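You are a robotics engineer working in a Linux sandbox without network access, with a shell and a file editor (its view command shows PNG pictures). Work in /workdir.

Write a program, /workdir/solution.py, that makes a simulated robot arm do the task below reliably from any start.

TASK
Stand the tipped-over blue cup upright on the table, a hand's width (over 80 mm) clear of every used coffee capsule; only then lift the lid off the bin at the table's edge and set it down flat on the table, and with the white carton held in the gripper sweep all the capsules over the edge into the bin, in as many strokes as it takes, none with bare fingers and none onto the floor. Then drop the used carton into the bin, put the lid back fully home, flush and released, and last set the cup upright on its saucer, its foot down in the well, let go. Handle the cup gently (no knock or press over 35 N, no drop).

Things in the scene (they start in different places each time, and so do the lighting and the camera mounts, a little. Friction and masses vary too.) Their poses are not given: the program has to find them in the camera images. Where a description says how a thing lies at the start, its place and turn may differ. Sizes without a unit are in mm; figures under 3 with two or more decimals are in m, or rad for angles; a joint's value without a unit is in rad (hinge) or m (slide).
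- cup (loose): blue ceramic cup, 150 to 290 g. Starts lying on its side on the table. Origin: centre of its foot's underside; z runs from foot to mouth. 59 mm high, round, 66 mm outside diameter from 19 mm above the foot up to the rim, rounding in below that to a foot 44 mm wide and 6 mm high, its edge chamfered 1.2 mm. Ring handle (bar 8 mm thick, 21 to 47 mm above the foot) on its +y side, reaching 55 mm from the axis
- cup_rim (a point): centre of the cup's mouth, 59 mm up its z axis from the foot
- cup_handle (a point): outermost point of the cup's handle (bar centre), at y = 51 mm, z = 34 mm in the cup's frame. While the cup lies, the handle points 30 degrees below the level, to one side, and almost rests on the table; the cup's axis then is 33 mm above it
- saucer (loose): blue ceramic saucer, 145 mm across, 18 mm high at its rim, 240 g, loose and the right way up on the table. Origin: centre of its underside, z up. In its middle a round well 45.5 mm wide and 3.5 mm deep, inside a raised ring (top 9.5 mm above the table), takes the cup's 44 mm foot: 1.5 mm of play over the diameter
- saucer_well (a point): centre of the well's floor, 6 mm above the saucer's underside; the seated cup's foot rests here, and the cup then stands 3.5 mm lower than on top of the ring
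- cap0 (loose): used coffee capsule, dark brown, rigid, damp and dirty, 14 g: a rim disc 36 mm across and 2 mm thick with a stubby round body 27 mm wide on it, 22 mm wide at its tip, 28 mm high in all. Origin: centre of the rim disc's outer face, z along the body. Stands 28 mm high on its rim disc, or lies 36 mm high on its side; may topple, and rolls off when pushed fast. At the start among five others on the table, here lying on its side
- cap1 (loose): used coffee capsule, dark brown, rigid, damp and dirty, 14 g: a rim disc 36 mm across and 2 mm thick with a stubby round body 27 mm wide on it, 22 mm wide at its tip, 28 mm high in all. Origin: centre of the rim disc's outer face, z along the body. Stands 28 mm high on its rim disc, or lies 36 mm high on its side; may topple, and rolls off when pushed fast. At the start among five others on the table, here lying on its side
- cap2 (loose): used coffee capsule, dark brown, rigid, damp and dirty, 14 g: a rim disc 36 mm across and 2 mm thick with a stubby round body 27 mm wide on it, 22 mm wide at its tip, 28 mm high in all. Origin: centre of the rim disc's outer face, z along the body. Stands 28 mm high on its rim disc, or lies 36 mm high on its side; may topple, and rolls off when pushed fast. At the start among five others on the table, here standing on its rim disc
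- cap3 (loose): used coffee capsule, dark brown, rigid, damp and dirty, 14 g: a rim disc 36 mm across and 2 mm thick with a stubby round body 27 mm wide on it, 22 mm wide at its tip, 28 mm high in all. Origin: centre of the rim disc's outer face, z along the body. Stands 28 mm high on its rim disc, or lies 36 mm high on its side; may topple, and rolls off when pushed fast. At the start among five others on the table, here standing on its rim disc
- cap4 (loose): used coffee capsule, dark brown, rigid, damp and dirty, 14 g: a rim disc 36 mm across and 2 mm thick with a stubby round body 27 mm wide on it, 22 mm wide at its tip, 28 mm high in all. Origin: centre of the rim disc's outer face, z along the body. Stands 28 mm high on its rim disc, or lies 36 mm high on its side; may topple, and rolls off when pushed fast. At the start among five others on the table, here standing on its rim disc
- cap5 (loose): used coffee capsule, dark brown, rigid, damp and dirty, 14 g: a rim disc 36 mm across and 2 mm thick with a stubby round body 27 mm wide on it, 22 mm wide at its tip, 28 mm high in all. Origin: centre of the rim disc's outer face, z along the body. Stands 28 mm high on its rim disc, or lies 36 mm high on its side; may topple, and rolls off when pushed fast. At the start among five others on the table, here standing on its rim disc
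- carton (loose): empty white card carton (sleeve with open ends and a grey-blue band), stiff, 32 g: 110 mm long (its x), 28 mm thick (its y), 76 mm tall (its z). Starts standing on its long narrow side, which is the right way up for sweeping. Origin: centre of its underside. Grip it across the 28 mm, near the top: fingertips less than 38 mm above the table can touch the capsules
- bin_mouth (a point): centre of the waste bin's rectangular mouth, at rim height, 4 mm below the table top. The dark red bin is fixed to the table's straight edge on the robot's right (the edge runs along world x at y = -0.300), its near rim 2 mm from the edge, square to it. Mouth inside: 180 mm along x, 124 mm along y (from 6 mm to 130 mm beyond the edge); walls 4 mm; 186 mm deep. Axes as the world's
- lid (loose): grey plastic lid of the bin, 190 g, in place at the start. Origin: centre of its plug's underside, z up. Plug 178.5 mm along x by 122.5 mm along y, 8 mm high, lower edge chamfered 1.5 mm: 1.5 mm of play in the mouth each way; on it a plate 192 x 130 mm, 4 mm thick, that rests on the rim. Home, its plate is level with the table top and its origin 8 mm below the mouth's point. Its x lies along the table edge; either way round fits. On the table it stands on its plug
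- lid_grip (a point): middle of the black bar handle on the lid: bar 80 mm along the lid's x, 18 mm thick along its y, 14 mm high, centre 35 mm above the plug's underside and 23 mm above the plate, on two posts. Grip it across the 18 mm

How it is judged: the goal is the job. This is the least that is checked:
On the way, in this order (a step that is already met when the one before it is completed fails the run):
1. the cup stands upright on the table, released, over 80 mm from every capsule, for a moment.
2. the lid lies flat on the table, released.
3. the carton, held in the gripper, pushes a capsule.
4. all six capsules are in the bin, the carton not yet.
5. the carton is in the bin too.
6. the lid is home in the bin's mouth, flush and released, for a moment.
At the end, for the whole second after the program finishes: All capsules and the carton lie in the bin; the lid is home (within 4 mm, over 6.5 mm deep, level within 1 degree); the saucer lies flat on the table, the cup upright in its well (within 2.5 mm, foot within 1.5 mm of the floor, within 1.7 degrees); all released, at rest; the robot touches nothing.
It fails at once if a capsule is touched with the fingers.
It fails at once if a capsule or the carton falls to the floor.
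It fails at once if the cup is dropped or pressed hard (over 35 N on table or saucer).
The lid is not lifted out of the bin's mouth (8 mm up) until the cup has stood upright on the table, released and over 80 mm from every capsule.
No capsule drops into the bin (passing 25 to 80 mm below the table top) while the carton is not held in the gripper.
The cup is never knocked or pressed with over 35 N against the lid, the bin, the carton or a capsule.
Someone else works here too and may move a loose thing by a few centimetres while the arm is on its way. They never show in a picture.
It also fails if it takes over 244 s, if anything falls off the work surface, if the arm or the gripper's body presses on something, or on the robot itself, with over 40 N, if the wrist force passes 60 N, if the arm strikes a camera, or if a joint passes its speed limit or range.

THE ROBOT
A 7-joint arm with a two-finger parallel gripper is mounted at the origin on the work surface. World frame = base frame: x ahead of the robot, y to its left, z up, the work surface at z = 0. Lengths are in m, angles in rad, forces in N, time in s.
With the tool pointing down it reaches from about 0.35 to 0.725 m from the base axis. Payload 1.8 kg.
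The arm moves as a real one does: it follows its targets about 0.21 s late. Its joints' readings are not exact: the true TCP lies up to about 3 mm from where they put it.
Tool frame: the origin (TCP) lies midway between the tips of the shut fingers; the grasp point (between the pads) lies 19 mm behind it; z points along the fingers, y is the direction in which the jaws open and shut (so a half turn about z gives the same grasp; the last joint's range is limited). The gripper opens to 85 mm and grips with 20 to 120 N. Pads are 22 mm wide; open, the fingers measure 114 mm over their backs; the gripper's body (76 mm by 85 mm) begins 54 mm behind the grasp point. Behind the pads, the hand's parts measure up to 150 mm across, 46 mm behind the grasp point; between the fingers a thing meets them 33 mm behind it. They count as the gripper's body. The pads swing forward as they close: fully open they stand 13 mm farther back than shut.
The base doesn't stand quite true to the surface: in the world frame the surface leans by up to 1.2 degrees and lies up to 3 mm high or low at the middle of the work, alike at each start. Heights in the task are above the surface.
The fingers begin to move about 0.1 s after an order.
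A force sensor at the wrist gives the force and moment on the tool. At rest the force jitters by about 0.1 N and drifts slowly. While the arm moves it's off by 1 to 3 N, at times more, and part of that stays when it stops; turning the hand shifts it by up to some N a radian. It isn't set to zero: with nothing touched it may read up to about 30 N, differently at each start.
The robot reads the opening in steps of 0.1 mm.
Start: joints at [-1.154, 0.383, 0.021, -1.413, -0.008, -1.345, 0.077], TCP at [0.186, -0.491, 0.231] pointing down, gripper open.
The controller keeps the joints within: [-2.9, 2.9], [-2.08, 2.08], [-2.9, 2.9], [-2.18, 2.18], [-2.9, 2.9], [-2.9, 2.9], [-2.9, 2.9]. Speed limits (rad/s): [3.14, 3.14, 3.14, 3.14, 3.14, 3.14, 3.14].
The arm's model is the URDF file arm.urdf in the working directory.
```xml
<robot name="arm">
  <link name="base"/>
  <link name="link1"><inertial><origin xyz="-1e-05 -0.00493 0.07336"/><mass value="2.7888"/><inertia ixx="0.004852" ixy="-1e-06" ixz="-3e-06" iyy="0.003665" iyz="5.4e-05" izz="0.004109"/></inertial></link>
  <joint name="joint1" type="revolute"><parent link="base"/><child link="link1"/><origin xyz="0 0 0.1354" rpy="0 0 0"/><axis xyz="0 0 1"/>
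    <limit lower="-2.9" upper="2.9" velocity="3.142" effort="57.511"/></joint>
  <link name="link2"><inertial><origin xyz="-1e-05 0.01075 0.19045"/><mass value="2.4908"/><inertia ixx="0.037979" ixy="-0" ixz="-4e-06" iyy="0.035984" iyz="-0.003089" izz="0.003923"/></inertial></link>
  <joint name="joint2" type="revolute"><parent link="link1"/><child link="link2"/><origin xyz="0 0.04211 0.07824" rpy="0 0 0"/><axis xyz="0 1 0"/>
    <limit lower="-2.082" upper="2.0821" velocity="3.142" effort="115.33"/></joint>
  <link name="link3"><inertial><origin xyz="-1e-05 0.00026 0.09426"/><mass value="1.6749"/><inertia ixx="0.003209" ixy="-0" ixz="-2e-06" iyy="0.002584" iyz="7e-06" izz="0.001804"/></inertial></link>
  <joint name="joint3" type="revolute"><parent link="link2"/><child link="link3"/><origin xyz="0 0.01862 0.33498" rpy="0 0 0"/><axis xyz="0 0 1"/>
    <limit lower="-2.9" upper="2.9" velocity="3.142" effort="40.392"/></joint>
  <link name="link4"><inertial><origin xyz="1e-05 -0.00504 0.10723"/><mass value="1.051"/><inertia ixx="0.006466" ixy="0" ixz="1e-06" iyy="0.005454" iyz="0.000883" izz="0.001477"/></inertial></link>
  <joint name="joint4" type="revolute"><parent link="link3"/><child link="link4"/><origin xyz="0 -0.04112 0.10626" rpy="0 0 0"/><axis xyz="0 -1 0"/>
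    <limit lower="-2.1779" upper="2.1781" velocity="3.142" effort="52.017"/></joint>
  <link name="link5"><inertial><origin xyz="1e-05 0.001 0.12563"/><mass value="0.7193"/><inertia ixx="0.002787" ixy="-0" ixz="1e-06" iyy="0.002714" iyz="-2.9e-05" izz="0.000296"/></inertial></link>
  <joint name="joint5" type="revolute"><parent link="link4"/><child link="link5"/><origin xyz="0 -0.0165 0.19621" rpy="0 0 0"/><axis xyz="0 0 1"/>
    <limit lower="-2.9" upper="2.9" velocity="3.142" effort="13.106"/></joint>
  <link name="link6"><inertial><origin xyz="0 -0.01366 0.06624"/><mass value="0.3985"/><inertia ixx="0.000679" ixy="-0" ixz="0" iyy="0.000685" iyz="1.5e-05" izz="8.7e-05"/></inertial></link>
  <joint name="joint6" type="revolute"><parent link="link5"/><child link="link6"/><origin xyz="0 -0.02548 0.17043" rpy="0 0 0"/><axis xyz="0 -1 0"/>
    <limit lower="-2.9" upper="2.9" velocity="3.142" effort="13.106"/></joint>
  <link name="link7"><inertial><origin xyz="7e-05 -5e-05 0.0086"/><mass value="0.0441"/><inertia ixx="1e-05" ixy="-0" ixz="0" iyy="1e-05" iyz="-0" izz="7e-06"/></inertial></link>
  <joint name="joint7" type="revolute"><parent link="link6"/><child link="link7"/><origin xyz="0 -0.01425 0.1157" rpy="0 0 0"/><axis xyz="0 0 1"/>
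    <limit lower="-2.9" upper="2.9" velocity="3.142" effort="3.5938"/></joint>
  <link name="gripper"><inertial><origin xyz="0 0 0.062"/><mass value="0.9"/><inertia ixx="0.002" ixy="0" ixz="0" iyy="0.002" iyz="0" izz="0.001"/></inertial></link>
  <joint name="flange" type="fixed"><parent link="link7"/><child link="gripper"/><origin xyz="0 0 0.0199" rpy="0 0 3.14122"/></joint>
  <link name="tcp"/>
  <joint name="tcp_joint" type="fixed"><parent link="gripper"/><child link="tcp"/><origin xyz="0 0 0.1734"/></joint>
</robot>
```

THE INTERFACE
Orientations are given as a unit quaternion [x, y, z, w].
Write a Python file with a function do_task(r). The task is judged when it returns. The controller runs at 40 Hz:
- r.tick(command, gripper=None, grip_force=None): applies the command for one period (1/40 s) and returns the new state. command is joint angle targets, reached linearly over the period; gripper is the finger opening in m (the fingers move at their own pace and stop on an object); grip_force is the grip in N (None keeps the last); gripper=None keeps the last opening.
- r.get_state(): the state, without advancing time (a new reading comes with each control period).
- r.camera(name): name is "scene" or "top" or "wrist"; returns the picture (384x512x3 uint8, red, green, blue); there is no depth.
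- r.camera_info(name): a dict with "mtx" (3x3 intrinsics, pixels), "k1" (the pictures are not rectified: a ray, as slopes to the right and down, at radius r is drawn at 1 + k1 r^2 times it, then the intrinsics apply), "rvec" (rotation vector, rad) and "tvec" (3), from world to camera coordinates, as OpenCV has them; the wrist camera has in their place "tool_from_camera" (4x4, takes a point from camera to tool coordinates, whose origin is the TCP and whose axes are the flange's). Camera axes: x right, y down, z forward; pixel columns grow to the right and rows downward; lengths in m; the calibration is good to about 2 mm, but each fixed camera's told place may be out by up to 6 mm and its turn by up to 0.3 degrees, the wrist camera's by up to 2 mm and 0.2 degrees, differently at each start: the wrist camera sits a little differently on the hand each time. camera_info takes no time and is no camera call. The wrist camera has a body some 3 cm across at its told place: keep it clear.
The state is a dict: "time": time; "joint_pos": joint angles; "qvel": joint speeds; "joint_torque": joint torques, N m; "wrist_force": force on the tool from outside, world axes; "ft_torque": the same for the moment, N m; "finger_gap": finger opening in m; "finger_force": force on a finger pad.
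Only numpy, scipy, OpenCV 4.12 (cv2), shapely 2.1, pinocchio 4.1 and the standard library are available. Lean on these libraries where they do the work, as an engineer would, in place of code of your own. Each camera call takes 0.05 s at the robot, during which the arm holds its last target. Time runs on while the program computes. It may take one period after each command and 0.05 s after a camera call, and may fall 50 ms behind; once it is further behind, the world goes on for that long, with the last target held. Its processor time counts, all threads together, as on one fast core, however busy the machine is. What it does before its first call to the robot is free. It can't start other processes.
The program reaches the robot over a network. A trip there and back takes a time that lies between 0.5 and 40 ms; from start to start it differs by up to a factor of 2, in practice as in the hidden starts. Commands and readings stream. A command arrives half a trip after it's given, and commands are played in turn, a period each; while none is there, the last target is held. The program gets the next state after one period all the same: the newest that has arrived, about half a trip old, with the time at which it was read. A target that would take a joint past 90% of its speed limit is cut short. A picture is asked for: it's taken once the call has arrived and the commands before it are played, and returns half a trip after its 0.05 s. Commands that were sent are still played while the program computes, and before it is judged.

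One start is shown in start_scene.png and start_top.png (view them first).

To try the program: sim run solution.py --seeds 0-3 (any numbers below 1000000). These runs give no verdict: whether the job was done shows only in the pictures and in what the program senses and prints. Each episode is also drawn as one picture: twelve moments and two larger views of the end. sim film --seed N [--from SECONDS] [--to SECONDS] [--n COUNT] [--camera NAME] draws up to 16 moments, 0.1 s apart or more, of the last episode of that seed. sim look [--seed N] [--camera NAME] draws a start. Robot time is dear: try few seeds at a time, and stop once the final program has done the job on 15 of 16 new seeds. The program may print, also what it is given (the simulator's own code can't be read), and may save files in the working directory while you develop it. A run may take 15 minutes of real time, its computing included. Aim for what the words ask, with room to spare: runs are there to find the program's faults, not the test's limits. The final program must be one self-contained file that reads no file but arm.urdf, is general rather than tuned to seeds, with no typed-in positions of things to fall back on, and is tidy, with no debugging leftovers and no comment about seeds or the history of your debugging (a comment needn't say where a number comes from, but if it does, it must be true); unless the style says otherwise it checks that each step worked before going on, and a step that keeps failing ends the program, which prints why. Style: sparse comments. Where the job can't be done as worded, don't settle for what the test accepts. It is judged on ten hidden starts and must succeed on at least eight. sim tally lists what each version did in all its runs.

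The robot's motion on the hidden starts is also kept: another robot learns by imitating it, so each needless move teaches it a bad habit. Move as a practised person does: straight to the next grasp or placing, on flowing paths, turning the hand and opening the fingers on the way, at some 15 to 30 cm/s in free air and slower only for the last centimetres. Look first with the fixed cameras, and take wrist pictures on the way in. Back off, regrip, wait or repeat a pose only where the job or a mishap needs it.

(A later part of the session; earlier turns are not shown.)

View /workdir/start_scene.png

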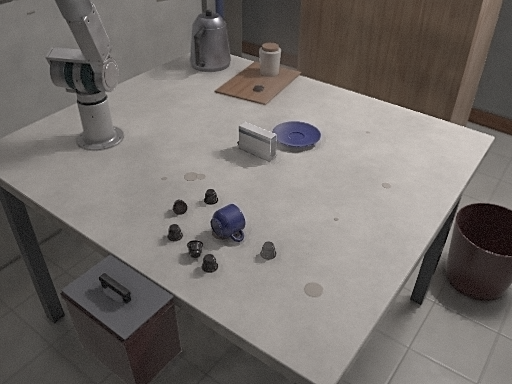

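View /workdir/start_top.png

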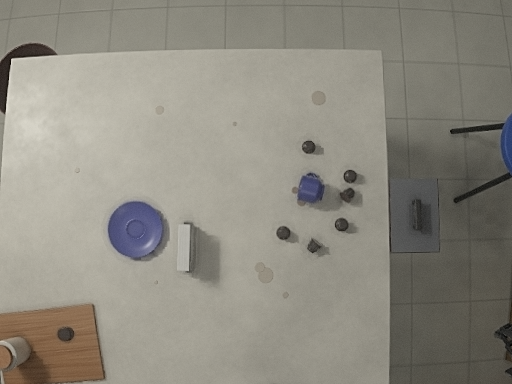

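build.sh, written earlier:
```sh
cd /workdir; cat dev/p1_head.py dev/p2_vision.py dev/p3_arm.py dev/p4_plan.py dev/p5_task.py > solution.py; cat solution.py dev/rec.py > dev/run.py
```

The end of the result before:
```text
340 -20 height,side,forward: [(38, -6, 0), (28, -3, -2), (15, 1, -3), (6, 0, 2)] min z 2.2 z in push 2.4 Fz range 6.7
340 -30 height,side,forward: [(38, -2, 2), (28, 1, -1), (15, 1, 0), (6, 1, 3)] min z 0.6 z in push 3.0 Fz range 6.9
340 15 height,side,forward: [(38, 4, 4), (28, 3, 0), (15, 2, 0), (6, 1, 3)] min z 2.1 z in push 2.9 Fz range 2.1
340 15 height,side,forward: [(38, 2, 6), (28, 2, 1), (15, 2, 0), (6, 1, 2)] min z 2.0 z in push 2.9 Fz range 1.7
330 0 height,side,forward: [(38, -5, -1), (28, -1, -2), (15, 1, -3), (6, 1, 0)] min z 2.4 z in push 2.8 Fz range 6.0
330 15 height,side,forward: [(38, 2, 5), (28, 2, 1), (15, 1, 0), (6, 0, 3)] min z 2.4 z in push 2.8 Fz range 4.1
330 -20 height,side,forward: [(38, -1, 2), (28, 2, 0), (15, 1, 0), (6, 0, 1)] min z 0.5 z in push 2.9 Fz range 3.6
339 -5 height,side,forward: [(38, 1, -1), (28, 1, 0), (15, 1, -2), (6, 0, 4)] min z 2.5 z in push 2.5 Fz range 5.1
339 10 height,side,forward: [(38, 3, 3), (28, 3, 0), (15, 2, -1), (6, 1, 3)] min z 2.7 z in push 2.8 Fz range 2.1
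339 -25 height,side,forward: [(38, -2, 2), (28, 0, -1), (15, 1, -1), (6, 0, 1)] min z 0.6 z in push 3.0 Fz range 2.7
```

```bash
cd /workdir; python3 - <<'E'
import sys;sys.path.insert(0,"dev")
from ed import *
f="dev/p2_vision.py"
sub(f,('''    if blob is None:
        return None
    poses = [shift(*blob[0]) @ shape for shape in shapes]''','''    if blob is None and place is None:
        return None
    poses = [shift(*(place if blob is None else blob[0])) @ shape for shape in shapes]'''),
("    span = np.sqrt(blob[2].sum()) / 14\n","    span = max(2.5, 0.005 * views[0].scale(pose[:3, 3]))\n"),
('''    size = np.linalg.norm(view.project(middle + 0.001 * np.eye(3)) - pixel) / np.sqrt(2) / 0.001
    zoom, half, play = 1 / (0.002 * size), 32, 8''','''    zoom, half, play = 1 / (0.002 * view.scale(middle)), 32, 8'''),
('''    def homography''','''    def scale(self, point):
        """Pixels per metre at a point."""
        return np.linalg.norm(self.project(point + 0.001 * np.eye(3)) - self.project(point)) / np.sqrt(2) / 0.001

    def shows(self, points):
        pixels = self.project(points)[None].astype(np.float32)
        return cv2.remap(self.clear, pixels, None, cv2.INTER_NEAREST).all()

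    def homography'''))
f="dev/p5_task.py"
cut(f,"        for capsule in expected:","    # -------- moves",'''        hidden = [c for c in expected if not top.shows(apply(shift(*c.place), CAPSULE_RING))]
        self.capsules = hidden + [c for c in found[:CAPSULE_COUNT]
                                  if all(np.linalg.norm(c.place - h.place) > 0.025 for h in hidden)]

''')
cut(f,"        start, end = (flat(*face","        arm.arrive(0.02)",'''        turned = np.clip(nearest_turn(stroke.heading, 0), -np.pi / 2, np.pi / 2)
        forward = np.array([np.sin(stroke.heading), -np.cos(stroke.heading)])

        def hand(face):
            return hand_down(*face - forward * CARTON_W / 2, CARTON_GRIP_Z + SWEEP_GAP, turned)

        start, end = hand(stroke.start), hand(stroke.end)
        speed = SWEEP_LYING if any(self.capsules[i].lying for i in stroke.moved) else SWEEP_STANDING
        lead = self.carry_over(start, CARTON_GRIP_Z - 0.01, 0.06, ("cup", "lid", "capsules"))
        lifted = raised(end, 0.05)
        aside = lifted.copy()
        aside[1, 3] = min(aside[1, 3], EDGE_Y - 0.035 - 0.03 * abs(forward[0]))
        arm.plan(*lead, Way(raised(start, 0.02), APPROACH), Way(start, CLOSE_IN),
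                 Way(hand(stroke.start + 0.008 * forward), speed / 2), Way(end, speed),
                 Way(lifted, APPROACH, 0.02), Way(aside, APPROACH))
''')
sub(f,("        turned = np.clip(nearest_turn(stroke.heading, 0), -np.pi / 2, np.pi / 2)\n",""),("SWEEP_GAP, turned)","SWEEP_GAP, nearest_turn(stroke.heading, 0))"),("SWEEP_GAP = 0.003","SWEEP_GAP = 0.004"),("buffer(0.075, 3)","buffer(0.088, 3)"))
sub("dev/p1_head.py",("CARTON_TOP =","CAPSULE_RING = lathe([(CAPSULE_R, CAPSULE_R)], 8)\nCARTON_TOP ="))
sub("dev/p4_plan.py",("REACH[1] + 0.03 for","REACH[1] + 0.04 for"),("sweep_zone) > 0.06","sweep_zone) > 0.05"))
sub("dev/p3_arm.py",("np.hanning(13)[1:-1] / np.hanning(13).sum()","np.hanning(16)[1:-1] / np.hanning(16).sum()"),('''    def wait(self, seconds):
        for _ in range(round(seconds / DT)):
            self.step()

''',""),("0.28, 0.18","0.27, 0.18"))
E
sh dev/build.sh; python3 dev/offline.py | sed 's/\[\[.*\]\]//' ; python3 dev/stress.py | grep cup; awk 'length>120{print FILENAME": "FNR}' solution.py; sed -n '/^# -* the job/,$p' solution.py
```

```text
0 lean 41 clr 136 cup [565. 190.   0.] q [-37. -71. 149.] 108 ms lid [680.  40.] -25  40     [(0, 'ss'), (-40, 'L'), (15, 'ssL')]
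1 lean 41 clr 31 cup [370. 190.   0.] q [-55. -51. 140.] 103 ms lid [680. 220.] 0  37     [(5, 'sLs'), (-35, 'ss'), (-30, 'L')]
2 lean 41 clr 126 cup [565. 235.   0.] q [-33. -81. 148.] 77 ms lid [700. 100.] -25  41     [(-30, 'sL'), (-5, 'L'), (15, 'sss')]
3 lean 41 clr 103 cup [400. 310.   0.] q [-36. -74. 151.] 100 ms lid [680. 180.] -25  37     [(-5, 'ss'), (5, 'sL'), (-25, 'Ls')]
4 lean 41 clr 124 cup [595. 265.   0.] q [-50. -56. 141.] 67 ms lid [660. 120.] 0  43     [(15, 'sss'), (-40, 's'), (-25, 'L'), (-30, 'L')]
5 lean 41 clr 108 cup [340. 310.   0.] q [-38. -71. 150.] 71 ms lid [680. 220.] -25  35     [(-5, 'ss'), (10, 'Ls'), (-25, 'Ls')]
6 lean 41 clr 86 cup [355. 295.   0.] q [-41. -69. 143.] 65 ms lid [620. 220.] 0  49     [(0, 'ss'), (15, 'Ls'), (-20, 'Ls')]
7 lean 41 clr 108 cup [610. 280.   0.] q [-41. -67. 146.] 68 ms lid [700. 100.] -25  39     [(-40, 'sL'), (-5, 'Ls'), (10, 'ss')]
8 lean 41 clr 46 cup [355. 235.   0.] q [-51. -55. 144.] 57 ms lid [660. 260.] -25  37     [(5, 'sLs'), (-20, 's'), (-35, 'L'), (-25, 's')]
9 lean 41 clr 102 cup [550. 310.   0.] q [-61. -44. 138.] 84 ms lid [660. 160.] 0  39     [(-30, 'ss'), (-30, 's'), (-5, 'L'), (10, 'sL')]
10 lean 41 clr 62 cup [340. 235.   0.] q [-36. -73. 150.] 149 ms lid [700. 120.] -25  46     [(-30, 'ss'), (10, 's'), (-10, 'L'), (15, 'Ls')]
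11 lean 41 clr 69 cup [400. 295.   0.] q [-37. -72. 151.] 104 ms lid [680. 160.] -25  38     [(10, 'sss'), (-15, 'Ls'), (-35, 'L')]
12 lean 41 clr 81 cup [535. 205.   0.] q [-32. -80. 151.] 73 ms lid [680. 100.] -25  36     [(-50, 'sL'), (-5, 's'), (5, 'sss')]
13 lean 41 clr 106 cup [340. 235.   0.] q [-45. -63. 142.] 115 ms lid [680. 200.] 0  43     [(-5, 'sLs'), (-20, 'L'), (-35, 'ss')]
14 lean 41 clr 125 cup [505. 430.   0.] q [-36. -78. 146.] 140 ms lid [620. 260.] -25  45     [(-20, 'Ls'), (15, 's'), (10, 'ss'), (-5, 'L')]
15 lean 36 clr 28 cup [385. 310.   0.] q [-45. -53. 142.] 174 ms lid [680. 200.] -25  37     [(15, 'sLs'), (-20, 'sLs')]
16 lean 41 clr 177 cup [655. 115.   0.] q [-55. -49. 142.] 137 ms lid [480. 100.] 0  37     [(0, 'ssL'), (-30, 's'), (-55, 'L'), (-40, 'L')]
17 lean 41 clr 149 cup [565. 235.   0.] q [-44. -62. 144.] 134 ms lid [640.  80.] 0  47     [(-30, 'ss'), (20, 's'), (-5, 'L'), (20, 'sL')]
18 lean 41 clr 124 cup [550. 235.   0.] q [-38. -73. 145.] 74 ms lid [700. 120.] -25  38     [(-45, 'sL'), (0, 'sss'), (-15, 'L')]
19 lean 41 clr 72 cup [685. 160.   0.] q [-36. -75. 148.] 63 ms lid [280. 300.] 0  43     [(-30, 'ss'), (5, 'Ls'), (5, 'sL')]
20 lean 41 clr 111 cup [655. 250.   0.] q [-53. -51. 147.] 78 ms lid [640. 100.] 0  55     [(-15, 'Ls'), (10, 'L'), (30, 's'), (35, 'ss')]
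21 lean 41 clr 83 cup [520. 205.   0.] q [-37. -74. 146.] 75 ms lid [700. 120.] -25  42     [(30, 'ss'), (-20, 'Ls'), (0, 'L'), (10, 's')]
22 lean 31 clr 7 cup [340. 250.   0.] q [-31. -65. 146.] 130 ms lid [680. 220.] -25  41     [(-15, 'Ls'), (20, 'Ls'), (20, 'ss')]
23 lean 41 clr 80 cup [610. 265.   0.] q [-47. -59. 143.] 78 ms lid [680. 120.] 0  45     [(-20, 'Ls'), (5, 'ss'), (-45, 'L'), (-35, 's')]
24 lean 41 clr 102 cup [385. 265.   0.] q [-60. -45. 140.] 77 ms lid [680. 160.] 0  37     [(-20, 'ss'), (-30, 'ss'), (15, 'L'), (15, 'L')]
25 lean 41 clr 78 cup [385. 190.   0.] q [-53. -51. 147.] 79 ms lid [700.  60.] -25  50     [(-10, 'Ls'), (25, 'sss'), (-30, 'L')]
26 lean 41 clr 142 cup [610. 265.   0.] q [-39. -69. 148.] 77 ms lid [700.  80.] -25  39     [(-35, 'sL'), (-5, 's'), (15, 'Lss')]
27 lean 41 clr 55 cup [670. 235.   0.] q [-51. -55. 145.] 90 ms lid [320. 260.] -50  40     [(-20, 'Ls'), (5, 'Ls'), (-30, 'ss')]
28 lean 41 clr 37 cup [640. 250.   0.] q [-43. -65. 147.] 112 ms lid [320. 260.] 25  41     [(-20, 'ss'), (10, 'Ls'), (-5, 's'), (10, 'L')]
29 lean 41 clr 115 cup [580. 340.   0.] q [-43. -66. 144.] 70 ms lid [680. 200.] 0  39     [(10, 'sLs'), (-10, 's'), (-30, 'sL')]
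track_lying_cup wrist {'ok': 70, 'WRONG': 5} match at truth [0.47 0.91 0.94] ms [16. 27.]
track_standing_cup top {'ok': 75, 'none': 4, 'WRONG': 1} match at truth [0.   0.64 0.84] ms [12. 20.]
track_standing_cup wrist {'ok': 70} match at truth [0.77 0.8  0.85] ms [13. 20.]
solution.py: 1027
solution.py: 1090
solution.py: 1201
# ---------------------------------------------------------------- the job

ATTEMPTS = 3
MAX_STROKES = 14
CARTON_GRIP_Z, LID_GRIP_Z, CUP_GRIP_Z = 0.052, 0.020, 0.024
CARTON_OPENING, LID_OPENING = 0.052, 0.042
SWEEP_GAP = 0.004


def top_grasp(thing, height):
    """Straight down on a thing, jaws across its x axis, with the camera on the side away from the base."""
    return hand_down(*thing[:2, 3], height, nearest_turn(yaw_of(thing), bearing(thing) / 2))


def lid_grasp(lid):
    """A little off the bar's middle, so that the camera has one end of the plate in view."""
    return top_grasp(lid, LID_GRIP_Z + level_of(lid)) @ shift(x=0.012)


def standing_grasp(cup):
    """Straight down on the cup, with the hand turned as little as its handle allows."""
    square = nearest_turn(yaw_of(cup) + np.pi / 2, bearing(cup))
    return hand_down(*cup[:2, 3], CUP_GRIP_Z, np.clip(bearing(cup), square - 0.6, square + 0.6))


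def held_carton(tool):
    return tool @ turn(x=np.pi) @ shift(z=-CARTON_GRIP_Z)


def measure_in_hand(view, thing, parts, yaw_sigma):
    """A thing's pose in the tool frame, from close up. Its height is known better than the camera can tell."""
    expected = inv(view.tool) @ thing
    seen = inv(view.tool) @ fit_outline(view, parts, thing, 0.002, yaw_sigma)[0]
    seen[2, 3] = expected[2, 3]
    return seen if distance(seen, expected) < 0.006 else expected


def require(thing, name):
    if thing is None:
        raise Failure(f"the {name} cannot be found")
    return thing


class Job:
    def __init__(self, robot):
        self.arm = arm = Arm(robot)
        top, scene = arm.look("top"), arm.look("scene")
        error = edge_error(top)
        arm.mounts["top"] = shift(y=-error) @ arm.mounts["top"]
        top.projection = top.projection @ shift(y=error)
        shapes = [lying_cup(0, 0, yaw, side) for yaw in np.radians(range(0, 360, 15)) for side in (1, -1)]
        self.cup = require(locate_cup([top, scene], shapes), "cup")
        self.saucer = require(locate_saucer(top), "saucer")
        self.carton = require(find_carton(top), "carton")
        self.home = self.lid = require(find_lid_on_bin(top), "lid")
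        for part in (CUP_BODY, CUP_HANDLE):
            top.cover(apply(self.cup, part), 5)
        top.cover(apply(self.carton, block(CARTON_L + 0.02, CARTON_W + 0.02, 0, CARTON_H)))
        self.capsules = find_capsules(top, self.cup[:2, 3], 0.25)[:CAPSULE_COUNT]
        if len(self.capsules) < CAPSULE_COUNT:
            raise Failure(f"only {len(self.capsules)} capsules can be seen")
        self.lightest_capsule = self.capsules[-1].shade + 0.1
        known = shapely.union_all([o.shape for o in self.obstacles("cup", "saucer", "carton", "capsules")])
        self.clutter = shapely.GeometryCollection([c for c in find_clutter(top) if c.distance(known) > 0.005])

    # -------- what is where

    def obstacles(self, *names):
        makers = {
            "cup": lambda: Obstacle(footprint(self.cup, np.vstack([CUP_BODY[::4], CUP_HANDLE])), 2 * CUP_R),
            "saucer": lambda: Obstacle(footprint(self.saucer, SAUCER_RIM[::5]), SAUCER_H),
            "carton": lambda: Obstacle(footprint(self.carton, CARTON_TOP), CARTON_H),
            "lid": lambda: Obstacle(footprint(self.lid, LID_PLATE), BAR_Z + BAR_H / 2),
            "capsules": lambda: Obstacle(shapely.MultiPoint([c.place for c in self.capsules]).buffer(CAPSULE_R, 2),
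                                         2 * CAPSULE_R),
            "clutter": lambda: Obstacle(self.clutter, 0.2)}
        return [o for o in (makers[name]() for name in names) if not o.shape.is_empty]

    def sweep_zone(self):
        mouth = [(self.home[0, 3] + side * MOUTH_L / 4, EDGE_Y) for side in (-1, 1)]
        return shapely.MultiPoint([c.place for c in self.capsules] + mouth).convex_hull.buffer(0.088, 3)

    def update(self, view, **trackers):
        """Look for things near where they were; one that does not show keeps its pose."""
        for name, tracker in trackers.items():
            seen = tracker(view, getattr(self, name))
            if seen is not None:
                setattr(self, name, seen)

    def update_capsules(self, top, expected):
        """Look for the capsules; those expected where the arm hides the table are taken to be still there."""
        for pose, points in ((self.carton, CARTON_BODY), (self.lid, LID_PLATE), (self.lid, LID_BAR)):
            top.cover(apply(pose, points), 2)
        zone = self.sweep_zone()
        found = [c for c in find_capsules(top, np.array([self.home[0, 3] + 0.03, EDGE_Y + 0.25]), 0.29)
                 if c.shade < self.lightest_capsule and zone.distance(shapely.Point(c.place)) < 0.07]
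        hidden = [c for c in expected if not top.shows(apply(shift(*c.place), CAPSULE_RING))]
        self.capsules = hidden + [c for c in found[:CAPSULE_COUNT]
                                  if all(np.linalg.norm(c.place - h.place) > 0.025 for h in hidden)]

    # -------- moves

    def rise(self, level=0.13):
        """The first way of a move with an empty hand: up and out of whatever it was at."""
        target = self.arm.target
        return [] if target[2, 3] > level - 0.02 else [Way(at_height(target, level), APPROACH, 0.06)]

    def carry_over(self, goal, hang, radius, names):
        """Ways up and across to above a goal, for a load that hangs below the TCP and reaches out by a radius."""
        start = self.arm.target
        line = shapely.LineString([start[:2, 3], goal[:2, 3]])
        tallest = max([o.height for o in self.obstacles(*names) if o.shape.distance(line) < radius + 0.03] + [0.03])
        level = tallest + hang + 0.035
        return [Way(at_height(start, level), APPROACH, 0.045), Way(at_height(goal, level), FAST, 0.045)]

    def reach(self, name, tracker, grasp_for, opening, clear, lead, direction):
        """Go to grasp a thing, correcting from wrist pictures on the way in.

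        `clear` is how far before the grasp the fingers are still clear of the thing.
        """
        arm = self.arm

        def grasp():
            return grasp_for(getattr(self, name))

        def ways():
            return [Way(shift(*direction * (clear + 0.075)) @ grasp(), FAST, 0.06),
                    Way(shift(*direction * clear) @ grasp(), APPROACH), Way(grasp(), CLOSE_IN)]

        start = arm.pose
        arm.plan(*lead, *ways())
        arm.run(lambda: len(arm.path) == 1 or distance(arm.pose, start) > 0.07)
        arm.opening = opening
        arm.run(lambda: len(arm.path) == 1)
        for attempt in range(2 * ATTEMPTS):
            before, seen = grasp(), tracker(arm.look("wrist"), getattr(self, name))
            if seen is not None:
                setattr(self, name, seen)
            if attempt and seen is None:
                arm.plan(ways()[0])
                arm.arrive(0.01)
            elif attempt and distance(before, grasp()) < 0.006 and np.linalg.norm(rotation_between(before, grasp())) < 0.2:
                arm.plan(ways()[2])
                arm.arrive(0.005)
                return
            else:
                arm.plan(*ways()[1:])
                arm.run(lambda: len(arm.path) == 1 and distance(arm.pose, grasp()) < clear + 0.02)
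        raise Failure(f"the wrist camera cannot fix the {name}")

    def pick(self, name, tracker, grasp_for, width, opening, force, clear, lead, direction=UP, meanwhile=None):
        """Reach for a thing and grip it. Returns what `meanwhile` worked out while the fingers shut."""
        arm = self.arm
        for _ in range(ATTEMPTS):
            self.reach(name, tracker, grasp_for, opening, clear, lead, direction)
            arm.start_grip(force)
            result = meanwhile and meanwhile()
            if arm.finish_grip(width):
                return result
            arm.start_release(opening)
            arm.finish_release(width)
            lead = []
        raise Failure(f"the {name} cannot be gripped")

    def set_down(self, name, lead, goal, width, opening):
        """Set what the hand holds on the table and let go of it."""
        height = self.arm.touch_down(lead, goal, 0.005, 3.5)
        if not self.arm.holds(width) or abs(height) > 0.005:
            raise Failure(f"the {name} did not come down squarely on the table")
        self.arm.start_release(opening)
        self.arm.finish_release(width)

    # -------- steps

    def plan_standing(self):
        """Where, and turned how, to stand the cup so that the arm gets there easily and the hand has room."""
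        arm, zone = self.arm, self.sweep_zone()
        start = arm.target
        tool_in_cup = inv(at_height(self.cup, CUP_R)) @ start
        fixed, capsules = self.obstacles("saucer", "carton", "clutter"), self.obstacles("capsules")
        lid_spot = Obstacle(footprint(choose_lid_spot(self.home, zone, fixed), LID_PLATE), PLATE_Z)
        unturned = np.arctan2(start[1, 1], start[0, 1]) - np.arctan2(tool_in_cup[1, 1], tool_in_cup[0, 1])
        for spot in cup_spots(self.cup, self.saucer, capsules[0], zone, fixed + [lid_spot])[:40]:
            options = []
            for change in np.radians(range(-75, 151, 25)):
                cup = flat(*spot, 0, unturned + change)
                goal = cup @ tool_in_cup
                if min(hand_clearance(goal @ shift(z=-back), fixed + capsules) for back in (0, 0.04)) > 0.02:
                    travel = arm.kinematics.travel([start, at_height(goal, 0.15), goal], arm.q)
                    options.append((travel + 0.3 * abs(change), cup, goal))
            cost, *poses = min(options, key=lambda o: o[0], default=[np.inf])
            if cost < 4.5:
                return poses
        raise Failure("there is no free place to stand the cup")

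    def stand_cup(self):
        around = self.obstacles("carton", "clutter")
        direction = UP - 0.5 * lying_grasp(self.cup, around)[:3, 2]
        standing, goal = self.pick("cup", track_lying_cup, lambda cup: lying_grasp(cup, around), 2 * CUP_R, FULLY_OPEN,
                                   26, 0.045, [], direction / np.linalg.norm(direction), self.plan_standing)
        self.set_down("cup", self.carry_over(goal, 0.05, 0.15, ("carton", "capsules")), goal, 2 * CUP_R, FULLY_OPEN)
        self.cup = standing

    def survey_from_bin(self):
        """With the hand at the lid: note its home, align the top camera, check on the cup and choose a place for the lid."""
        arm = self.arm
        wrist = arm.look("wrist")
        self.lid = levelled(wrist.tool @ measure_in_hand(wrist, self.lid, LID_PARTS, 0.2), LID_HOME_Z)
        arm.mounts["top"] = shift(*self.lid[:2, 3] - self.home[:2, 3]) @ arm.mounts["top"]
        self.home = self.lid
        top = arm.look("top")
        self.cup = require(track_standing_cup(top, self.cup), "standing cup")
        self.update(top, carton=track_carton, saucer=track_saucer)
        self.update_capsules(top, self.capsules)
        cup, capsules = self.obstacles("cup", "capsules")
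        if cup.shape.distance(capsules.shape) < CUP_CLEARANCE:
            raise Failure("the cup is not clear of the capsules")
        return choose_lid_spot(self.home, self.sweep_zone(), self.obstacles("cup", "saucer", "carton", "clutter"))

    def open_bin(self):
        arm = self.arm
        away = raised(arm.target @ shift(z=-0.055), 0.025)
        lead = [Way(away, APPROACH, 0.025), Way(at_height(away, 0.15), FAST, 0.06)]
        spot = self.pick("lid", track_lid, lid_grasp, BAR_W, LID_OPENING, 50, 0.032, lead,
                         meanwhile=self.survey_from_bin)
        goal = lid_grasp(spot)
        lead = self.carry_over(goal, LID_GRIP_Z, 0.115, ("cup", "carton", "capsules"))
        self.set_down("lid", [Way(raised(arm.target, 0.012), 0.06), *lead], goal, BAR_W, CARTON_OPENING)
        self.lid = spot

    def make_stroke(self, stroke):
        """Set the carton down behind the capsules, push, and end above the bin, out of the top camera's way."""
        arm = self.arm
        forward = np.array([np.sin(stroke.heading), -np.cos(stroke.heading)])

        def hand(face):
            return hand_down(*face - forward * CARTON_W / 2, CARTON_GRIP_Z + SWEEP_GAP, nearest_turn(stroke.heading, 0))

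        start, end = hand(stroke.start), hand(stroke.end)
        speed = SWEEP_LYING if any(self.capsules[i].lying for i in stroke.moved) else SWEEP_STANDING
        lead = self.carry_over(start, CARTON_GRIP_Z - 0.01, 0.06, ("cup", "lid", "capsules"))
        lifted = raised(end, 0.05)
        aside = lifted.copy()
        aside[1, 3] = min(aside[1, 3], EDGE_Y - 0.035 - 0.03 * abs(forward[0]))
        arm.plan(*lead, Way(raised(start, 0.02), APPROACH), Way(start, CLOSE_IN),
                 Way(hand(stroke.start + 0.008 * forward), speed / 2), Way(end, speed),
                 Way(lifted, APPROACH, 0.02), Way(aside, APPROACH))
        arm.arrive(0.02)
        if not arm.holds(CARTON_W):
            raise Failure("the carton slipped out of the fingers")

    def sweep(self):
        arm = self.arm
        self.pick("carton", track_carton, lambda carton: top_grasp(carton, CARTON_GRIP_Z), CARTON_W, CARTON_OPENING, 30,
                  0.034, self.rise(0.14), meanwhile=lambda: self.update_capsules(arm.look("top"), self.capsules))
        for _ in range(MAX_STROKES):
            stroke = plan_stroke(self.capsules, self.home[0, 3], self.obstacles("cup", "saucer", "lid", "clutter"))
            self.make_stroke(stroke)
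            top = arm.look("top")
            self.carton = held_carton(top.tool)
            self.update(top, lid=track_lid)
            self.update_capsules(top, [c for i, c in enumerate(self.capsules) if i not in stroke.moved])
            if not self.capsules:
                return
        raise Failure("capsules remain on the table")

    def drop_carton(self):
        arm = self.arm
        over = hand_down(*self.home[:2, 3], CARTON_GRIP_Z + 0.015, 0.0)
        arm.plan(Way(over, APPROACH, 0.01), Way(at_height(over, 0.03), APPROACH))
        arm.arrive(0.025)
        arm.start_release(LID_OPENING)
        arm.finish_release(CARTON_W)
        for _ in range(2 * ATTEMPTS):
            view = arm.look("wrist")
            if fit_outline(view, CARTON_PARTS, held_carton(view.tool), spans=(6, 3))[1] < 0.6:
                return
        raise Failure("the carton does not drop into the bin")

    def close_bin(self):
        arm = self.arm
        self.pick("lid", track_lid, lid_grasp, BAR_W, LID_OPENING, 50, 0.032, self.rise())
        hand = hand_down(0, 0, 0, 0)
        held = hand @ measure_in_hand(arm.look("wrist"), at_height(self.lid, 0), LID_PARTS, 0.2)
        home = flat(*self.home[:3, 3], nearest_turn(yaw_of(self.home), yaw_of(held)))
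        goal = home @ inv(levelled(held, held[2, 3])) @ hand
        lead = self.carry_over(goal, LID_GRIP_Z, 0.115, ("cup",))
        for miss in [(0, 0), (0.002, 0), (-0.002, 0), (0, 0.002), (0, -0.002), (0.004, 0), (-0.004, 0)]:
            if arm.touch_down(lead, shift(*miss) @ goal, 0.011, 10.0) < 0.0012:
                break
            lead = []
        else:
            raise Failure("the lid does not go home")
        self.lid = self.home
        arm.start_release(FULLY_OPEN)
        self.update(arm.look("top"), cup=track_standing_cup, saucer=track_saucer)
        arm.finish_release(BAR_W)

    def seat_cup(self):
        arm = self.arm
        self.pick("cup", track_standing_cup, standing_grasp, 2 * CUP_R, FULLY_OPEN, 26, 0.04, self.rise())
        in_hand = measure_in_hand(arm.look("wrist", masked=False), at_height(self.cup, 0), CUP_PARTS, 1e-4)
        yaw = yaw_of(arm.target)
        hand = hand_down(0, 0, 0, np.clip(bearing(self.saucer), yaw - 0.3, yaw + 0.3))

        def goal(height=0.0):
            return shift(*np.r_[self.saucer[:2, 3], WELL_Z + height] - (hand @ in_hand)[:3, 3]) @ hand

        def saucer_confirmed():
            view, before = arm.look("wrist"), self.saucer
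            for part in (CUP_BODY, CUP_HANDLE):
                view.cover(apply(view.tool @ in_hand, part), 8)
            self.update(view, saucer=track_saucer)
            return self.saucer is not before and distance(self.saucer, before) < 0.004

        arm.plan(Way(raised(arm.target, 0.08), APPROACH, 0.05), Way(goal(0.075), FAST, 0.04), Way(goal(0.022), CLOSE_IN))
        arm.run(lambda: arm.remaining() < 0.04)
        saucer_confirmed()
        for miss in [(0, 0), (0, 0), (0.002, 0), (0, 0.002), (-0.002, 0), (0, -0.002)]:
            for _ in range(ATTEMPTS):
                arm.plan(Way(goal(0.022), CLOSE_IN))
                arm.run()
                if saucer_confirmed():
                    break
            else:
                raise Failure("the wrist camera cannot fix the saucer")
            if arm.touch_down([], shift(*miss) @ goal(), RING_Z - WELL_Z + 0.003, 4.0) < 0.0013:
                break
        else:
            raise Failure("the cup's foot does not go into the well")
        arm.start_release(FULLY_OPEN)
        arm.finish_release(2 * CUP_R)
        arm.plan(Way(raised(arm.target, 0.07), APPROACH))
        arm.arrive()


def do_task(r):
    try:
        job = Job(r)
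        job.stand_cup()
        job.open_bin()
        job.sweep()
        job.drop_carton()
        job.close_bin()
        job.seat_cup()
    except Failure as failure:
        print(f"Stopped: {failure}.")
```

```bash
cd /workdir; python3 - <<'E'
import sys;sys.path.insert(0,"dev")
from ed import *
f="dev/p5_task.py"
sub(f,("""            elif attempt and distance(before, grasp()) < 0.006 and np.linalg.norm(rotation_between(before, grasp())) < 0.2:""","""            elif attempt and distance(before, grasp()) < 0.006 and angle_between(before, grasp()) < 0.2:"""),
("With the hand at the lid: note its home, align the top camera, check on the cup and choose a place for the lid.","With the hand at the lid: note its home, align the top camera, check on the cup, find the lid a place."),
("Way(goal(0.075), FAST, 0.04), Way(goal(0.022), CLOSE_IN))","Way(goal(0.075), FAST, 0.04),\n                 Way(goal(0.022), CLOSE_IN))"))
sub("dev/p1_head.py",("def between(",'''def angle_between(a, b):
    return np.linalg.norm(rotation_between(a, b))


def between('''))
sub("dev/p3_arm.py",("""/ speed,
                         np.linalg.norm(rotation_between(self.target, pose)) / TURN_RATE)""","/ speed, angle_between(self.target, pose) / TURN_RATE)"))
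E
sh dev/build.sh
for s in $(seq 10 25); do sim look --seed $s --camera top >/dev/null; done; python3 - <<'E'
import cv2,pickle,numpy as np
D={k:cv2.resize(pickle.load(open(f"data/start{k}.pkl","rb"))["top"][0][...,::-1],(64,48),interpolation=3).astype(float) for k in range(10,30)}
print({min(D,key=lambda k:np.abs(D[k]-cv2.resize(cv2.imread(f"pics/look_{s}.png"),(64,48),interpolation=3)).mean()):s for s in range(10,26)})
E
```

```text
[ WARN:0@1.706] global loadsave.cpp:275 findDecoder imread_('pics/look_19.png'): can't open/read file: check file path/integrity
Traceback (most recent call last):
  File "<stdin>", line 3, in <module>
  File "<stdin>", line 3, in <lambda>
cv2.error: OpenCV(4.12.0) /io/opencv/modules/imgproc/src/resize.cpp:4208: error: (-215:Assertion failed) !ssize.empty() in function 'resize'
```

```bash
cd /workdir; ls pics | grep look; sim look --seed 19 --camera top; python3 - <<'E'
import cv2,pickle,numpy as np,glob
D={k:cv2.resize(pickle.load(open(f"data/start{k}.pkl","rb"))["top"][0][...,::-1],(64,48),interpolation=3).astype(float) for k in range(10,30)}
for f in sorted(glob.glob("pics/look_*"),key=lambda f:int(f[10:-4])):
    e={k:np.abs(D[k]-cv2.resize(cv2.imread(f),(64,48),interpolation=3)).mean() for k in D};k=min(e,key=e.get);print(f,k,round(e[k],1))
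E
```

```text
look_1.png
look_10.png
look_11.png
look_12.png
look_13.png
look_14.png
look_15.png
look_16.png
look_17.png
look_18.png
look_2.png
look_3.png
look_4.png
look_5.png
look_6.png
look_7.png
look_8.png
look_9.png
picture: /workdir/pics/look_19.png
pics/look_1.png 21 41.1
pics/look_2.png 10 10.6
pics/look_3.png 13 0.2
pics/look_4.png 12 0.2
pics/look_5.png 11 0.2
pics/look_6.png 10 0.2
pics/look_7.png 16 0.2
pics/look_8.png 14 0.2
pics/look_9.png 15 0.2
pics/look_10.png 17 0.2
pics/look_11.png 18 0.2
pics/look_12.png 19 0.2
pics/look_13.png 20 0.2
pics/look_14.png 21 0.2
pics/look_15.png 24 0.2
pics/look_16.png 22 0.2
pics/look_17.png 23 0.2
pics/look_18.png 25 0.2
pics/look_19.png 19 0.2
```

```bash
cd /workdir; sim run dev/run.py --seeds 11,14,20,23 | cut -c1-150 | grep -v "finish_grip True\|t track_lid\|choose_lid\|locate_saucer"
```

```text
seed 11: ran (64.91 s, 0.19 s of it while the program computed)
  peaks (forces smoothed over 0.04 s; joint_speed as a share of its limit): {'wrist_N': 13.5, 'joint_speed': 0.5}
  printed:
    data/run_350.353.pkl
       0.0 v1 s locate_cup [ 544.6 -106.6   33. ] -34.0 (183ms) m=0.91
       0.0 v1 s find_carton [455.6 110.9  -0. ] 164.7 (212ms) m=1.0
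       0.0 v1 s find_lid_on_bin [ 495.1 -368.   -12. ] 0.0 (36ms) m=0.78
       0.0 v1 s find_capsules 517,-181/34 671,-137/35 443,-69/35 457,-149/35 493,13L/36 581,-217L/36 (28ms) 
       2.8 v2 w locate_cup [ 549.7 -102.6   28.9] -35.8 (36ms) m=0.63
       3.1 v3 w locate_cup [ 548.4 -104.    29.1] -36.2 (36ms) m=0.91
       3.9 v3 w plan_standing [490. 220.   0.] 35.8 (145ms) 
       8.3 v3 w touch_down 2.51 (174ms) dF=[ 1.1 -0.6  4.1]
      11.5 v4 w track_lid [ 496.3 -368.9  -14. ] -0.4 (36ms) m=0.83
      11.8 v5 w track_lid [ 496.1 -368.8  -15.7] -0.4 (36ms) m=0.78
      12.4 v6 w measure_in_hand [-11.3   0.7  26.5] 0.0 (24ms) m=0.8
      12.4 v7 t locate_cup [484.5 217.1  -0. ] 35.8 (40ms) m=0.76
      12.4 v7 t track_carton [457.7 110.3  -0. ] 164.6 (8ms) m=1.0
      12.4 v7 t find_capsules 519,-182/34 495,12L/35 459,-148/36 445,-70/36 583,-218L/36 673,-138/36 (36ms) 
      16.6 v7 t touch_down 0.75 (164ms) dF=[-0.5 -0.   4. ]
      18.5 v8 w track_carton [457.9 112.1  -0.2] 163.9 (8ms) m=0.9
      18.9 v9 w track_carton [458.5 112.5  -1.9] 163.6 (8ms) m=0.9
      19.4 v10 t find_capsules 495,12L/34 519,-182/35 459,-148/36 447,-70/36 583,-218L/36 675,-136/37 (44ms) 
      19.8 v10 t plan_stroke h=-50 [ 710.6 -128.4] [ 447.9 -348.8] [5, 4] (35ms) 
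      28.0 v11 t find_capsules 519,-182/34 495,12L/35 459,-148/35 445,-70/36 (27ms) 
      28.0 v11 t plan_stroke h=-5 [ 540.5 -151.7] [ 526.2 -314.9] [0] (12ms) 
      31.8 v12 t find_capsules 495,12L/35 459,-148/35 447,-70/36 (24ms) 
      31.8 v12 t plan_stroke h=15 [424.9 -42.9] [ 500.  -323.2] [1, 2] (16ms) 
      37.2 v13 t find_capsules 495,12L/35 (40ms) 
      37.2 v13 t plan_stroke h=0 [489.2  44. ] [ 489.2 -312. ] [0] (12ms) 
      45.5 v14 t find_capsules [] (24ms) 
      49.2 v16 w track_lid [680.1 101.3  -3.7] -24.9 (52ms) m=0.65
      49.5 v17 w track_lid [680.4 102.2   1.2] -25.7 (76ms) m=0.68
      50.5 v18 w measure_in_hand [-11.5   0.5  20.7] -0.2 (16ms) m=0.76
      54.6 v18 w touch_down -0.27 (190ms) dF=[-3.   2.  10.2]
      54.7 v19 t locate_cup [485.3 217.3  -0. ] 35.8 (32ms) m=0.81
      57.9 v20 w locate_cup [486.7 220.5  -2.4] 35.8 (32ms) m=0.73
      58.2 v21 w locate_cup [487.  219.6  -3.2] 35.8 (36ms) m=0.84
      59.2 v22 w measure_in_hand [-0.2  0.4 24.7] -55.4 (16ms) m=0.89
      62.5 v25 w touch_down -0.07 (69ms) dF=[-0.6 -0.2  4.5]
seed 14: ran (62.49 s, 0.22 s of it while the program computed)
  peaks (forces smoothed over 0.04 s; joint_speed as a share of its limit): {'wrist_N': 12.81, 'joint_speed': 0.84}
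  printed:
    data/run_335.654.pkl
       0.0 v1 s locate_cup [ 567.8 -129.8   33. ] 5.5 (172ms) m=0.92
       0.0 v1 s find_carton [442.2 246.6  -0. ] -1.9 (198ms) m=1.0
       0.0 v1 s find_lid_on_bin [ 483. -368.  -12.] 0.0 (36ms) m=0.83
       0.0 v1 s find_capsules 444,-72/33 454,-142/33 492,-216L/34 570,-188/34 640,-200L/36 682,-76L/37 522,-88L/66 (32ms) 
       2.6 v2 w locate_cup [ 570.5 -128.6   30.4] 9.2 (55ms) m=0.94
       3.0 v3 w locate_cup [ 569.8 -128.8   31.2] 9.3 (63ms) m=0.96
       3.8 v3 w plan_standing [655. 115.   0.] -118.7 (139ms) 
       7.3 v3 w touch_down 0.18 (134ms) dF=[-0.4 -1.   3.4]
      10.3 v4 w track_lid [ 481.  -368.2  -13.4] -0.3 (12ms) m=0.9
      10.6 v5 w track_lid [ 481.2 -368.4  -13.3] -0.3 (16ms) m=0.92
      11.2 v6 w measure_in_hand [-12.4   0.8  24.1] 0.1 (20ms) m=0.86
      11.2 v7 t locate_cup [652.6 111.2  -0. ] -118.7 (33ms) m=0.9
      11.2 v7 t track_carton [440.5 246.1  -0. ] -2.1 (8ms) m=1.0
      11.2 v7 t find_capsules 451,-142/33 441,-72/33 489,-216L/34 567,-188L/34 637,-200L/36 679,-76L/37 623,110L/61 619,138L/64 (40ms) 
      15.6 v7 t touch_down 0.75 (193ms) dF=[-0.  -0.1  3.4]
      17.2 v8 w track_carton [443.1 246.9   0.1] -2.2 (12ms) m=1.0
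      17.6 v9 w track_carton [442.7 245.9  -0.3] -2.1 (16ms) m=0.98
      18.2 v10 t find_capsules 489,-216L/34 451,-142/34 441,-72/34 567,-188/35 637,-200L/37 681,-76L/38 623,110L/63 619,138L/65 (51ms) 
      18.5 v10 t plan_stroke h=0 [465.3 -40. ] [ 465.3 -312. ] [2, 1, 0] (42ms) 
      25.2 v11 t find_capsules 567,-188/35 637,-200L/37 681,-76L/38 623,110L/60 619,138L/63 (36ms) 
      25.2 v11 t plan_stroke h=-30 [ 567.7 -151.3] [ 475.8 -310.5] [0] (30ms) 
      29.3 v12 t find_capsules 637,-200/37 679,-76L/37 623,110L/60 619,138L/64 (28ms) 
      29.3 v12 t plan_stroke h=-55 [ 663.8 -182.1] [ 460.1 -324.7] [0] (12ms) 
      34.1 v13 t find_capsules 679,-76L/38 623,110L/60 617,138L/65 (40ms) 
      34.1 v13 t plan_stroke h=-40 [699.9 -51.5] [ 473.2 -321.6] [0] (12ms) 
      42.3 v14 t find_capsules 623,110L/60 617,138L/65 (24ms) 
      46.1 v16 w track_lid [480.1 100.1   0. ] -0.1 (12ms) m=0.91
      46.4 v17 w track_lid [480.2  99.5  -1.1] -0.0 (16ms) m=0.89
      47.3 v18 w measure_in_hand [-12.1   0.2  20.5] 0.0 (28ms) m=0.74
      51.8 v18 w touch_down -0.27 (201ms) dF=[-1.2  2.   9.7]
      51.8 v19 t locate_cup [652.4 111.1  -0. ] -118.7 (20ms) m=0.71
      54.8 v20 w locate_cup [655.1 110.9  -0.2] -118.7 (24ms) m=0.92
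      55.1 v21 w locate_cup [654.9 109.9   0.3] -118.7 (24ms) m=0.84
      56.1 v22 w measure_in_hand [-0.2  0.2 24.7] 124.5 (16ms) m=0.84
      60.0 v24 w touch_down -0.14 (62ms) dF=[-0.9 -0.3  4.5]
seed 20: ran (63.45 s, 0.17 s of it while the program computed)
  peaks (forces smoothed over 0.04 s; joint_speed as a share of its limit): {'wrist_N': 12.08, 'joint_speed': 0.51}; upsets: ['carton was moved 26 mm 
  printed:
    data/run_336.539.pkl
       0.0 v1 s locate_cup [ 520.5 -130.8   33. ] -0.7 (184ms) m=0.83
       0.0 v1 s find_carton [453.3 173.9  -0. ] 169.1 (203ms) m=0.87
       0.0 v1 s find_lid_on_bin [ 543.4 -368.   -12. ] 0.0 (36ms) m=0.92
       0.0 v1 s find_capsules 651,-95/35 423,-37/39 407,-115/50 453,-191/50 515,-203L/55 581,-191L/55 (24ms) 
       2.6 v2 w locate_cup [ 519.7 -131.1   32.3] -0.1 (44ms) m=0.91
       2.8 v3 w locate_cup [ 519.8 -131.5   32.3] 0.0 (56ms) m=0.96
       3.6 v3 w plan_standing [655. 250.   0.] -53.0 (134ms) 
       7.9 v3 w touch_down -0.34 (183ms) dF=[ 0.2 -0.6  3. ]
      11.2 v4 w track_lid [ 539.3 -368.2  -13.7] -0.2 (20ms) m=0.87
      11.5 v5 w track_lid [ 539.7 -368.2  -13.5] -0.3 (28ms) m=0.79
      12.1 v6 w measure_in_hand [-11.    1.1  24.9] -0.1 (24ms) m=0.8
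      12.1 v7 t locate_cup [652.5 256.5   0. ] -53.0 (44ms) m=0.72
      12.1 v7 t track_carton [428.8 189.7  -0. ] 169.0 (36ms) m=0.85
      12.1 v7 t find_capsules 649,-96/36 421,-36/40 451,-190/50 405,-116/51 579,-190L/55 513,-202L/55 (41ms) 
      16.0 v7 t touch_down 0.83 (157ms) dF=[-0.1 -0.4  3.3]
      18.2 v8 w track_carton [430.6 188.5  -0.4] 168.9 (14ms) m=0.99
      18.5 v9 w track_carton [430.7 188.2  -0.7] 168.8 (12ms) m=0.99
      19.1 v10 t find_capsules 649,-94/35 421,-36/41 451,-190/52 405,-116/52 513,-202L/55 579,-190L/55 (28ms) 
      19.5 v10 t plan_stroke h=-15 [638.4 -58.1] [ 567.7 -322. ] [5, 0] (24ms) 
      26.3 v11 t find_capsules 421,-36/41 405,-116/52 451,-190/52 513,-202L/56 (36ms) 
      26.3 v11 t plan_stroke h=10 [ 529.4 -166.6] [ 554.8 -310.7] [3] (24ms) 
      30.6 v12 t find_capsules 421,-36L/41 405,-116/52 451,-190/52 (24ms) 
      30.6 v12 t plan_stroke h=30 [430.8   6.8] [ 610.5 -304.4] [0] (12ms) 
      39.0 v13 t find_capsules 451,-190/52 407,-116L/59 (32ms) 
      39.0 v13 t plan_stroke h=35 [382.4 -92.5] [ 550.3 -332.3] [1, 0] (12ms) 
      44.5 v14 t find_capsules [] (24ms) 
      48.1 v16 w track_lid [699.5  59.8  -0.9] -24.8 (48ms) m=0.52
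      48.4 v17 w track_lid [699.8  59.9  -1.1] -24.9 (16ms) m=0.92
      49.3 v18 w measure_in_hand [-11.9  -0.2  20.7] 0.0 (12ms) m=0.76
      53.3 v18 w touch_down -0.23 (172ms) dF=[-3.1  2.6  9.4]
      53.4 v19 t locate_cup [652.6 256.6   0. ] -53.0 (24ms) m=0.76
      56.7 v20 w locate_cup [654.2 254.6   0.1] -53.0 (32ms) m=0.76
      57.0 v21 w locate_cup [655.1 254.8   1.1] -53.0 (32ms) m=0.85
      58.0 v22 w measure_in_hand [-1.1  0.3 24.9] 74.3 (16ms) m=0.62
      61.0 v24 w touch_down -0.03 (58ms) dF=[-1.  -0.1  4.9]
seed 23: ran (66.85 s, 0.23 s of it while the program computed)
  peaks (forces smoothed over 0.04 s; joint_speed as a share of its limit): {'wrist_N': 10.93, 'joint_speed': 0.53}; upsets: ['carton was moved 27 mm 
  printed:
    data/run_340.855.pkl
       0.0 v1 s locate_cup [549.4   8.6  33. ] -14.9 (190ms) m=0.91
       0.0 v1 s find_carton [509.1 152.9  -0. ] 173.9 (228ms) m=1.0
       0.0 v1 s find_lid_on_bin [ 556.3 -368.   -12. ] 0.0 (32ms) m=0.9
       0.0 v1 s find_capsules 421,23/36 445,95/37 599,-99L/37 519,-57/37 665,33/37 467,-57L/41 (32ms) 
       3.1 v2 w locate_cup [546.2  11.6  32.3] -16.9 (52ms) m=0.92
       3.4 v3 w locate_cup [546.3  11.5  32.5] -16.7 (41ms) m=0.97
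       4.2 v3 w plan_standing [340. 295.   0.] -44.7 (121ms) 
       8.1 v3 w touch_down 2.89 (181ms) dF=[ 0.7 -1.1  4.1]
      11.6 v4 w track_lid [ 553.4 -368.6  -12. ] -0.3 (32ms) m=0.92
      11.9 v5 w track_lid [ 553.7 -368.5  -11.9] -0.3 (27ms) m=0.88
      12.5 v6 w measure_in_hand [-11.4  -0.   23.9] 0.1 (20ms) m=0.84
      12.5 v7 t locate_cup [337.9 297.4  -0. ] -44.7 (32ms) m=0.67
      12.5 v7 t track_carton [527.9 169.1  -0. ] 173.7 (20ms) m=1.0
      12.5 v7 t find_capsules 418,22/36 444,94/37 596,-98L/37 518,-58/38 662,32L/38 466,-60L/41 (28ms) 
      18.2 v7 t touch_down 0.70 (251ms) dF=[0.1 0.7 4. ]
      20.3 v8 w track_carton [527.1 170.1   0.6] 174.0 (11ms) m=1.0
      20.7 v9 w track_carton [527.5 170.3  -0.1] 173.9 (8ms) m=1.0
      21.2 v10 t find_capsules 418,22/36 444,94/37 518,-58/37 596,-98L/38 662,32/38 464,-58L/41 (36ms) 
      21.6 v10 t plan_stroke h=-15 [642.2  70.4] [ 538.4 -316.9] [3, 4] (22ms) 
      29.8 v11 t find_capsules 418,22/36 444,94/37 518,-58/38 466,-60L/41 (32ms) 
      29.8 v11 t plan_stroke h=20 [467.2 -25.5] [ 577.9 -329.7] [3, 2] (24ms) 
      37.3 v12 t find_capsules 418,22/36 444,94/37 (24ms) 
      37.3 v12 t plan_stroke h=20 [409.5 115.5] [ 570.1 -325.7] [0, 1] (8ms) 
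      45.1 v13 t find_capsules [] (24ms) 
      49.9 v15 w track_lid [540.3 460.3  -0. ] -25.1 (60ms) m=0.88
      50.2 v16 w track_lid [540.4 459.4  -0.2] -25.4 (64ms) m=0.78
      51.1 v17 w measure_in_hand [-12.1   0.1  20.6] 0.1 (16ms) m=0.72
      56.5 v17 w touch_down -0.11 (231ms) dF=[-1.5  2.3  8.3]
      56.5 v18 t locate_cup [337.9 297.2  -0. ] -44.7 (20ms) m=0.67
      60.2 v19 w locate_cup [337.9 296.8   1. ] -44.7 (24ms) m=0.9
      60.5 v20 w locate_cup [338.  296.8   1.1] -44.7 (28ms) m=0.92
      61.5 v21 w measure_in_hand [ 0.1 -0.1 24.8] 86.1 (24ms) m=0.89
      64.4 v23 w touch_down 0.05 (68ms) dF=[-1.   0.5  5.5]
seed 11 drawn, picture: /workdir/pics/film_44_11.png
seed 14 drawn, picture: /workdir/pics/film_44_14.png
seed 20 drawn, picture: /workdir/pics/film_44_20.png
seed 23 drawn, picture: /workdir/pics/film_44_23.png
4 run
```

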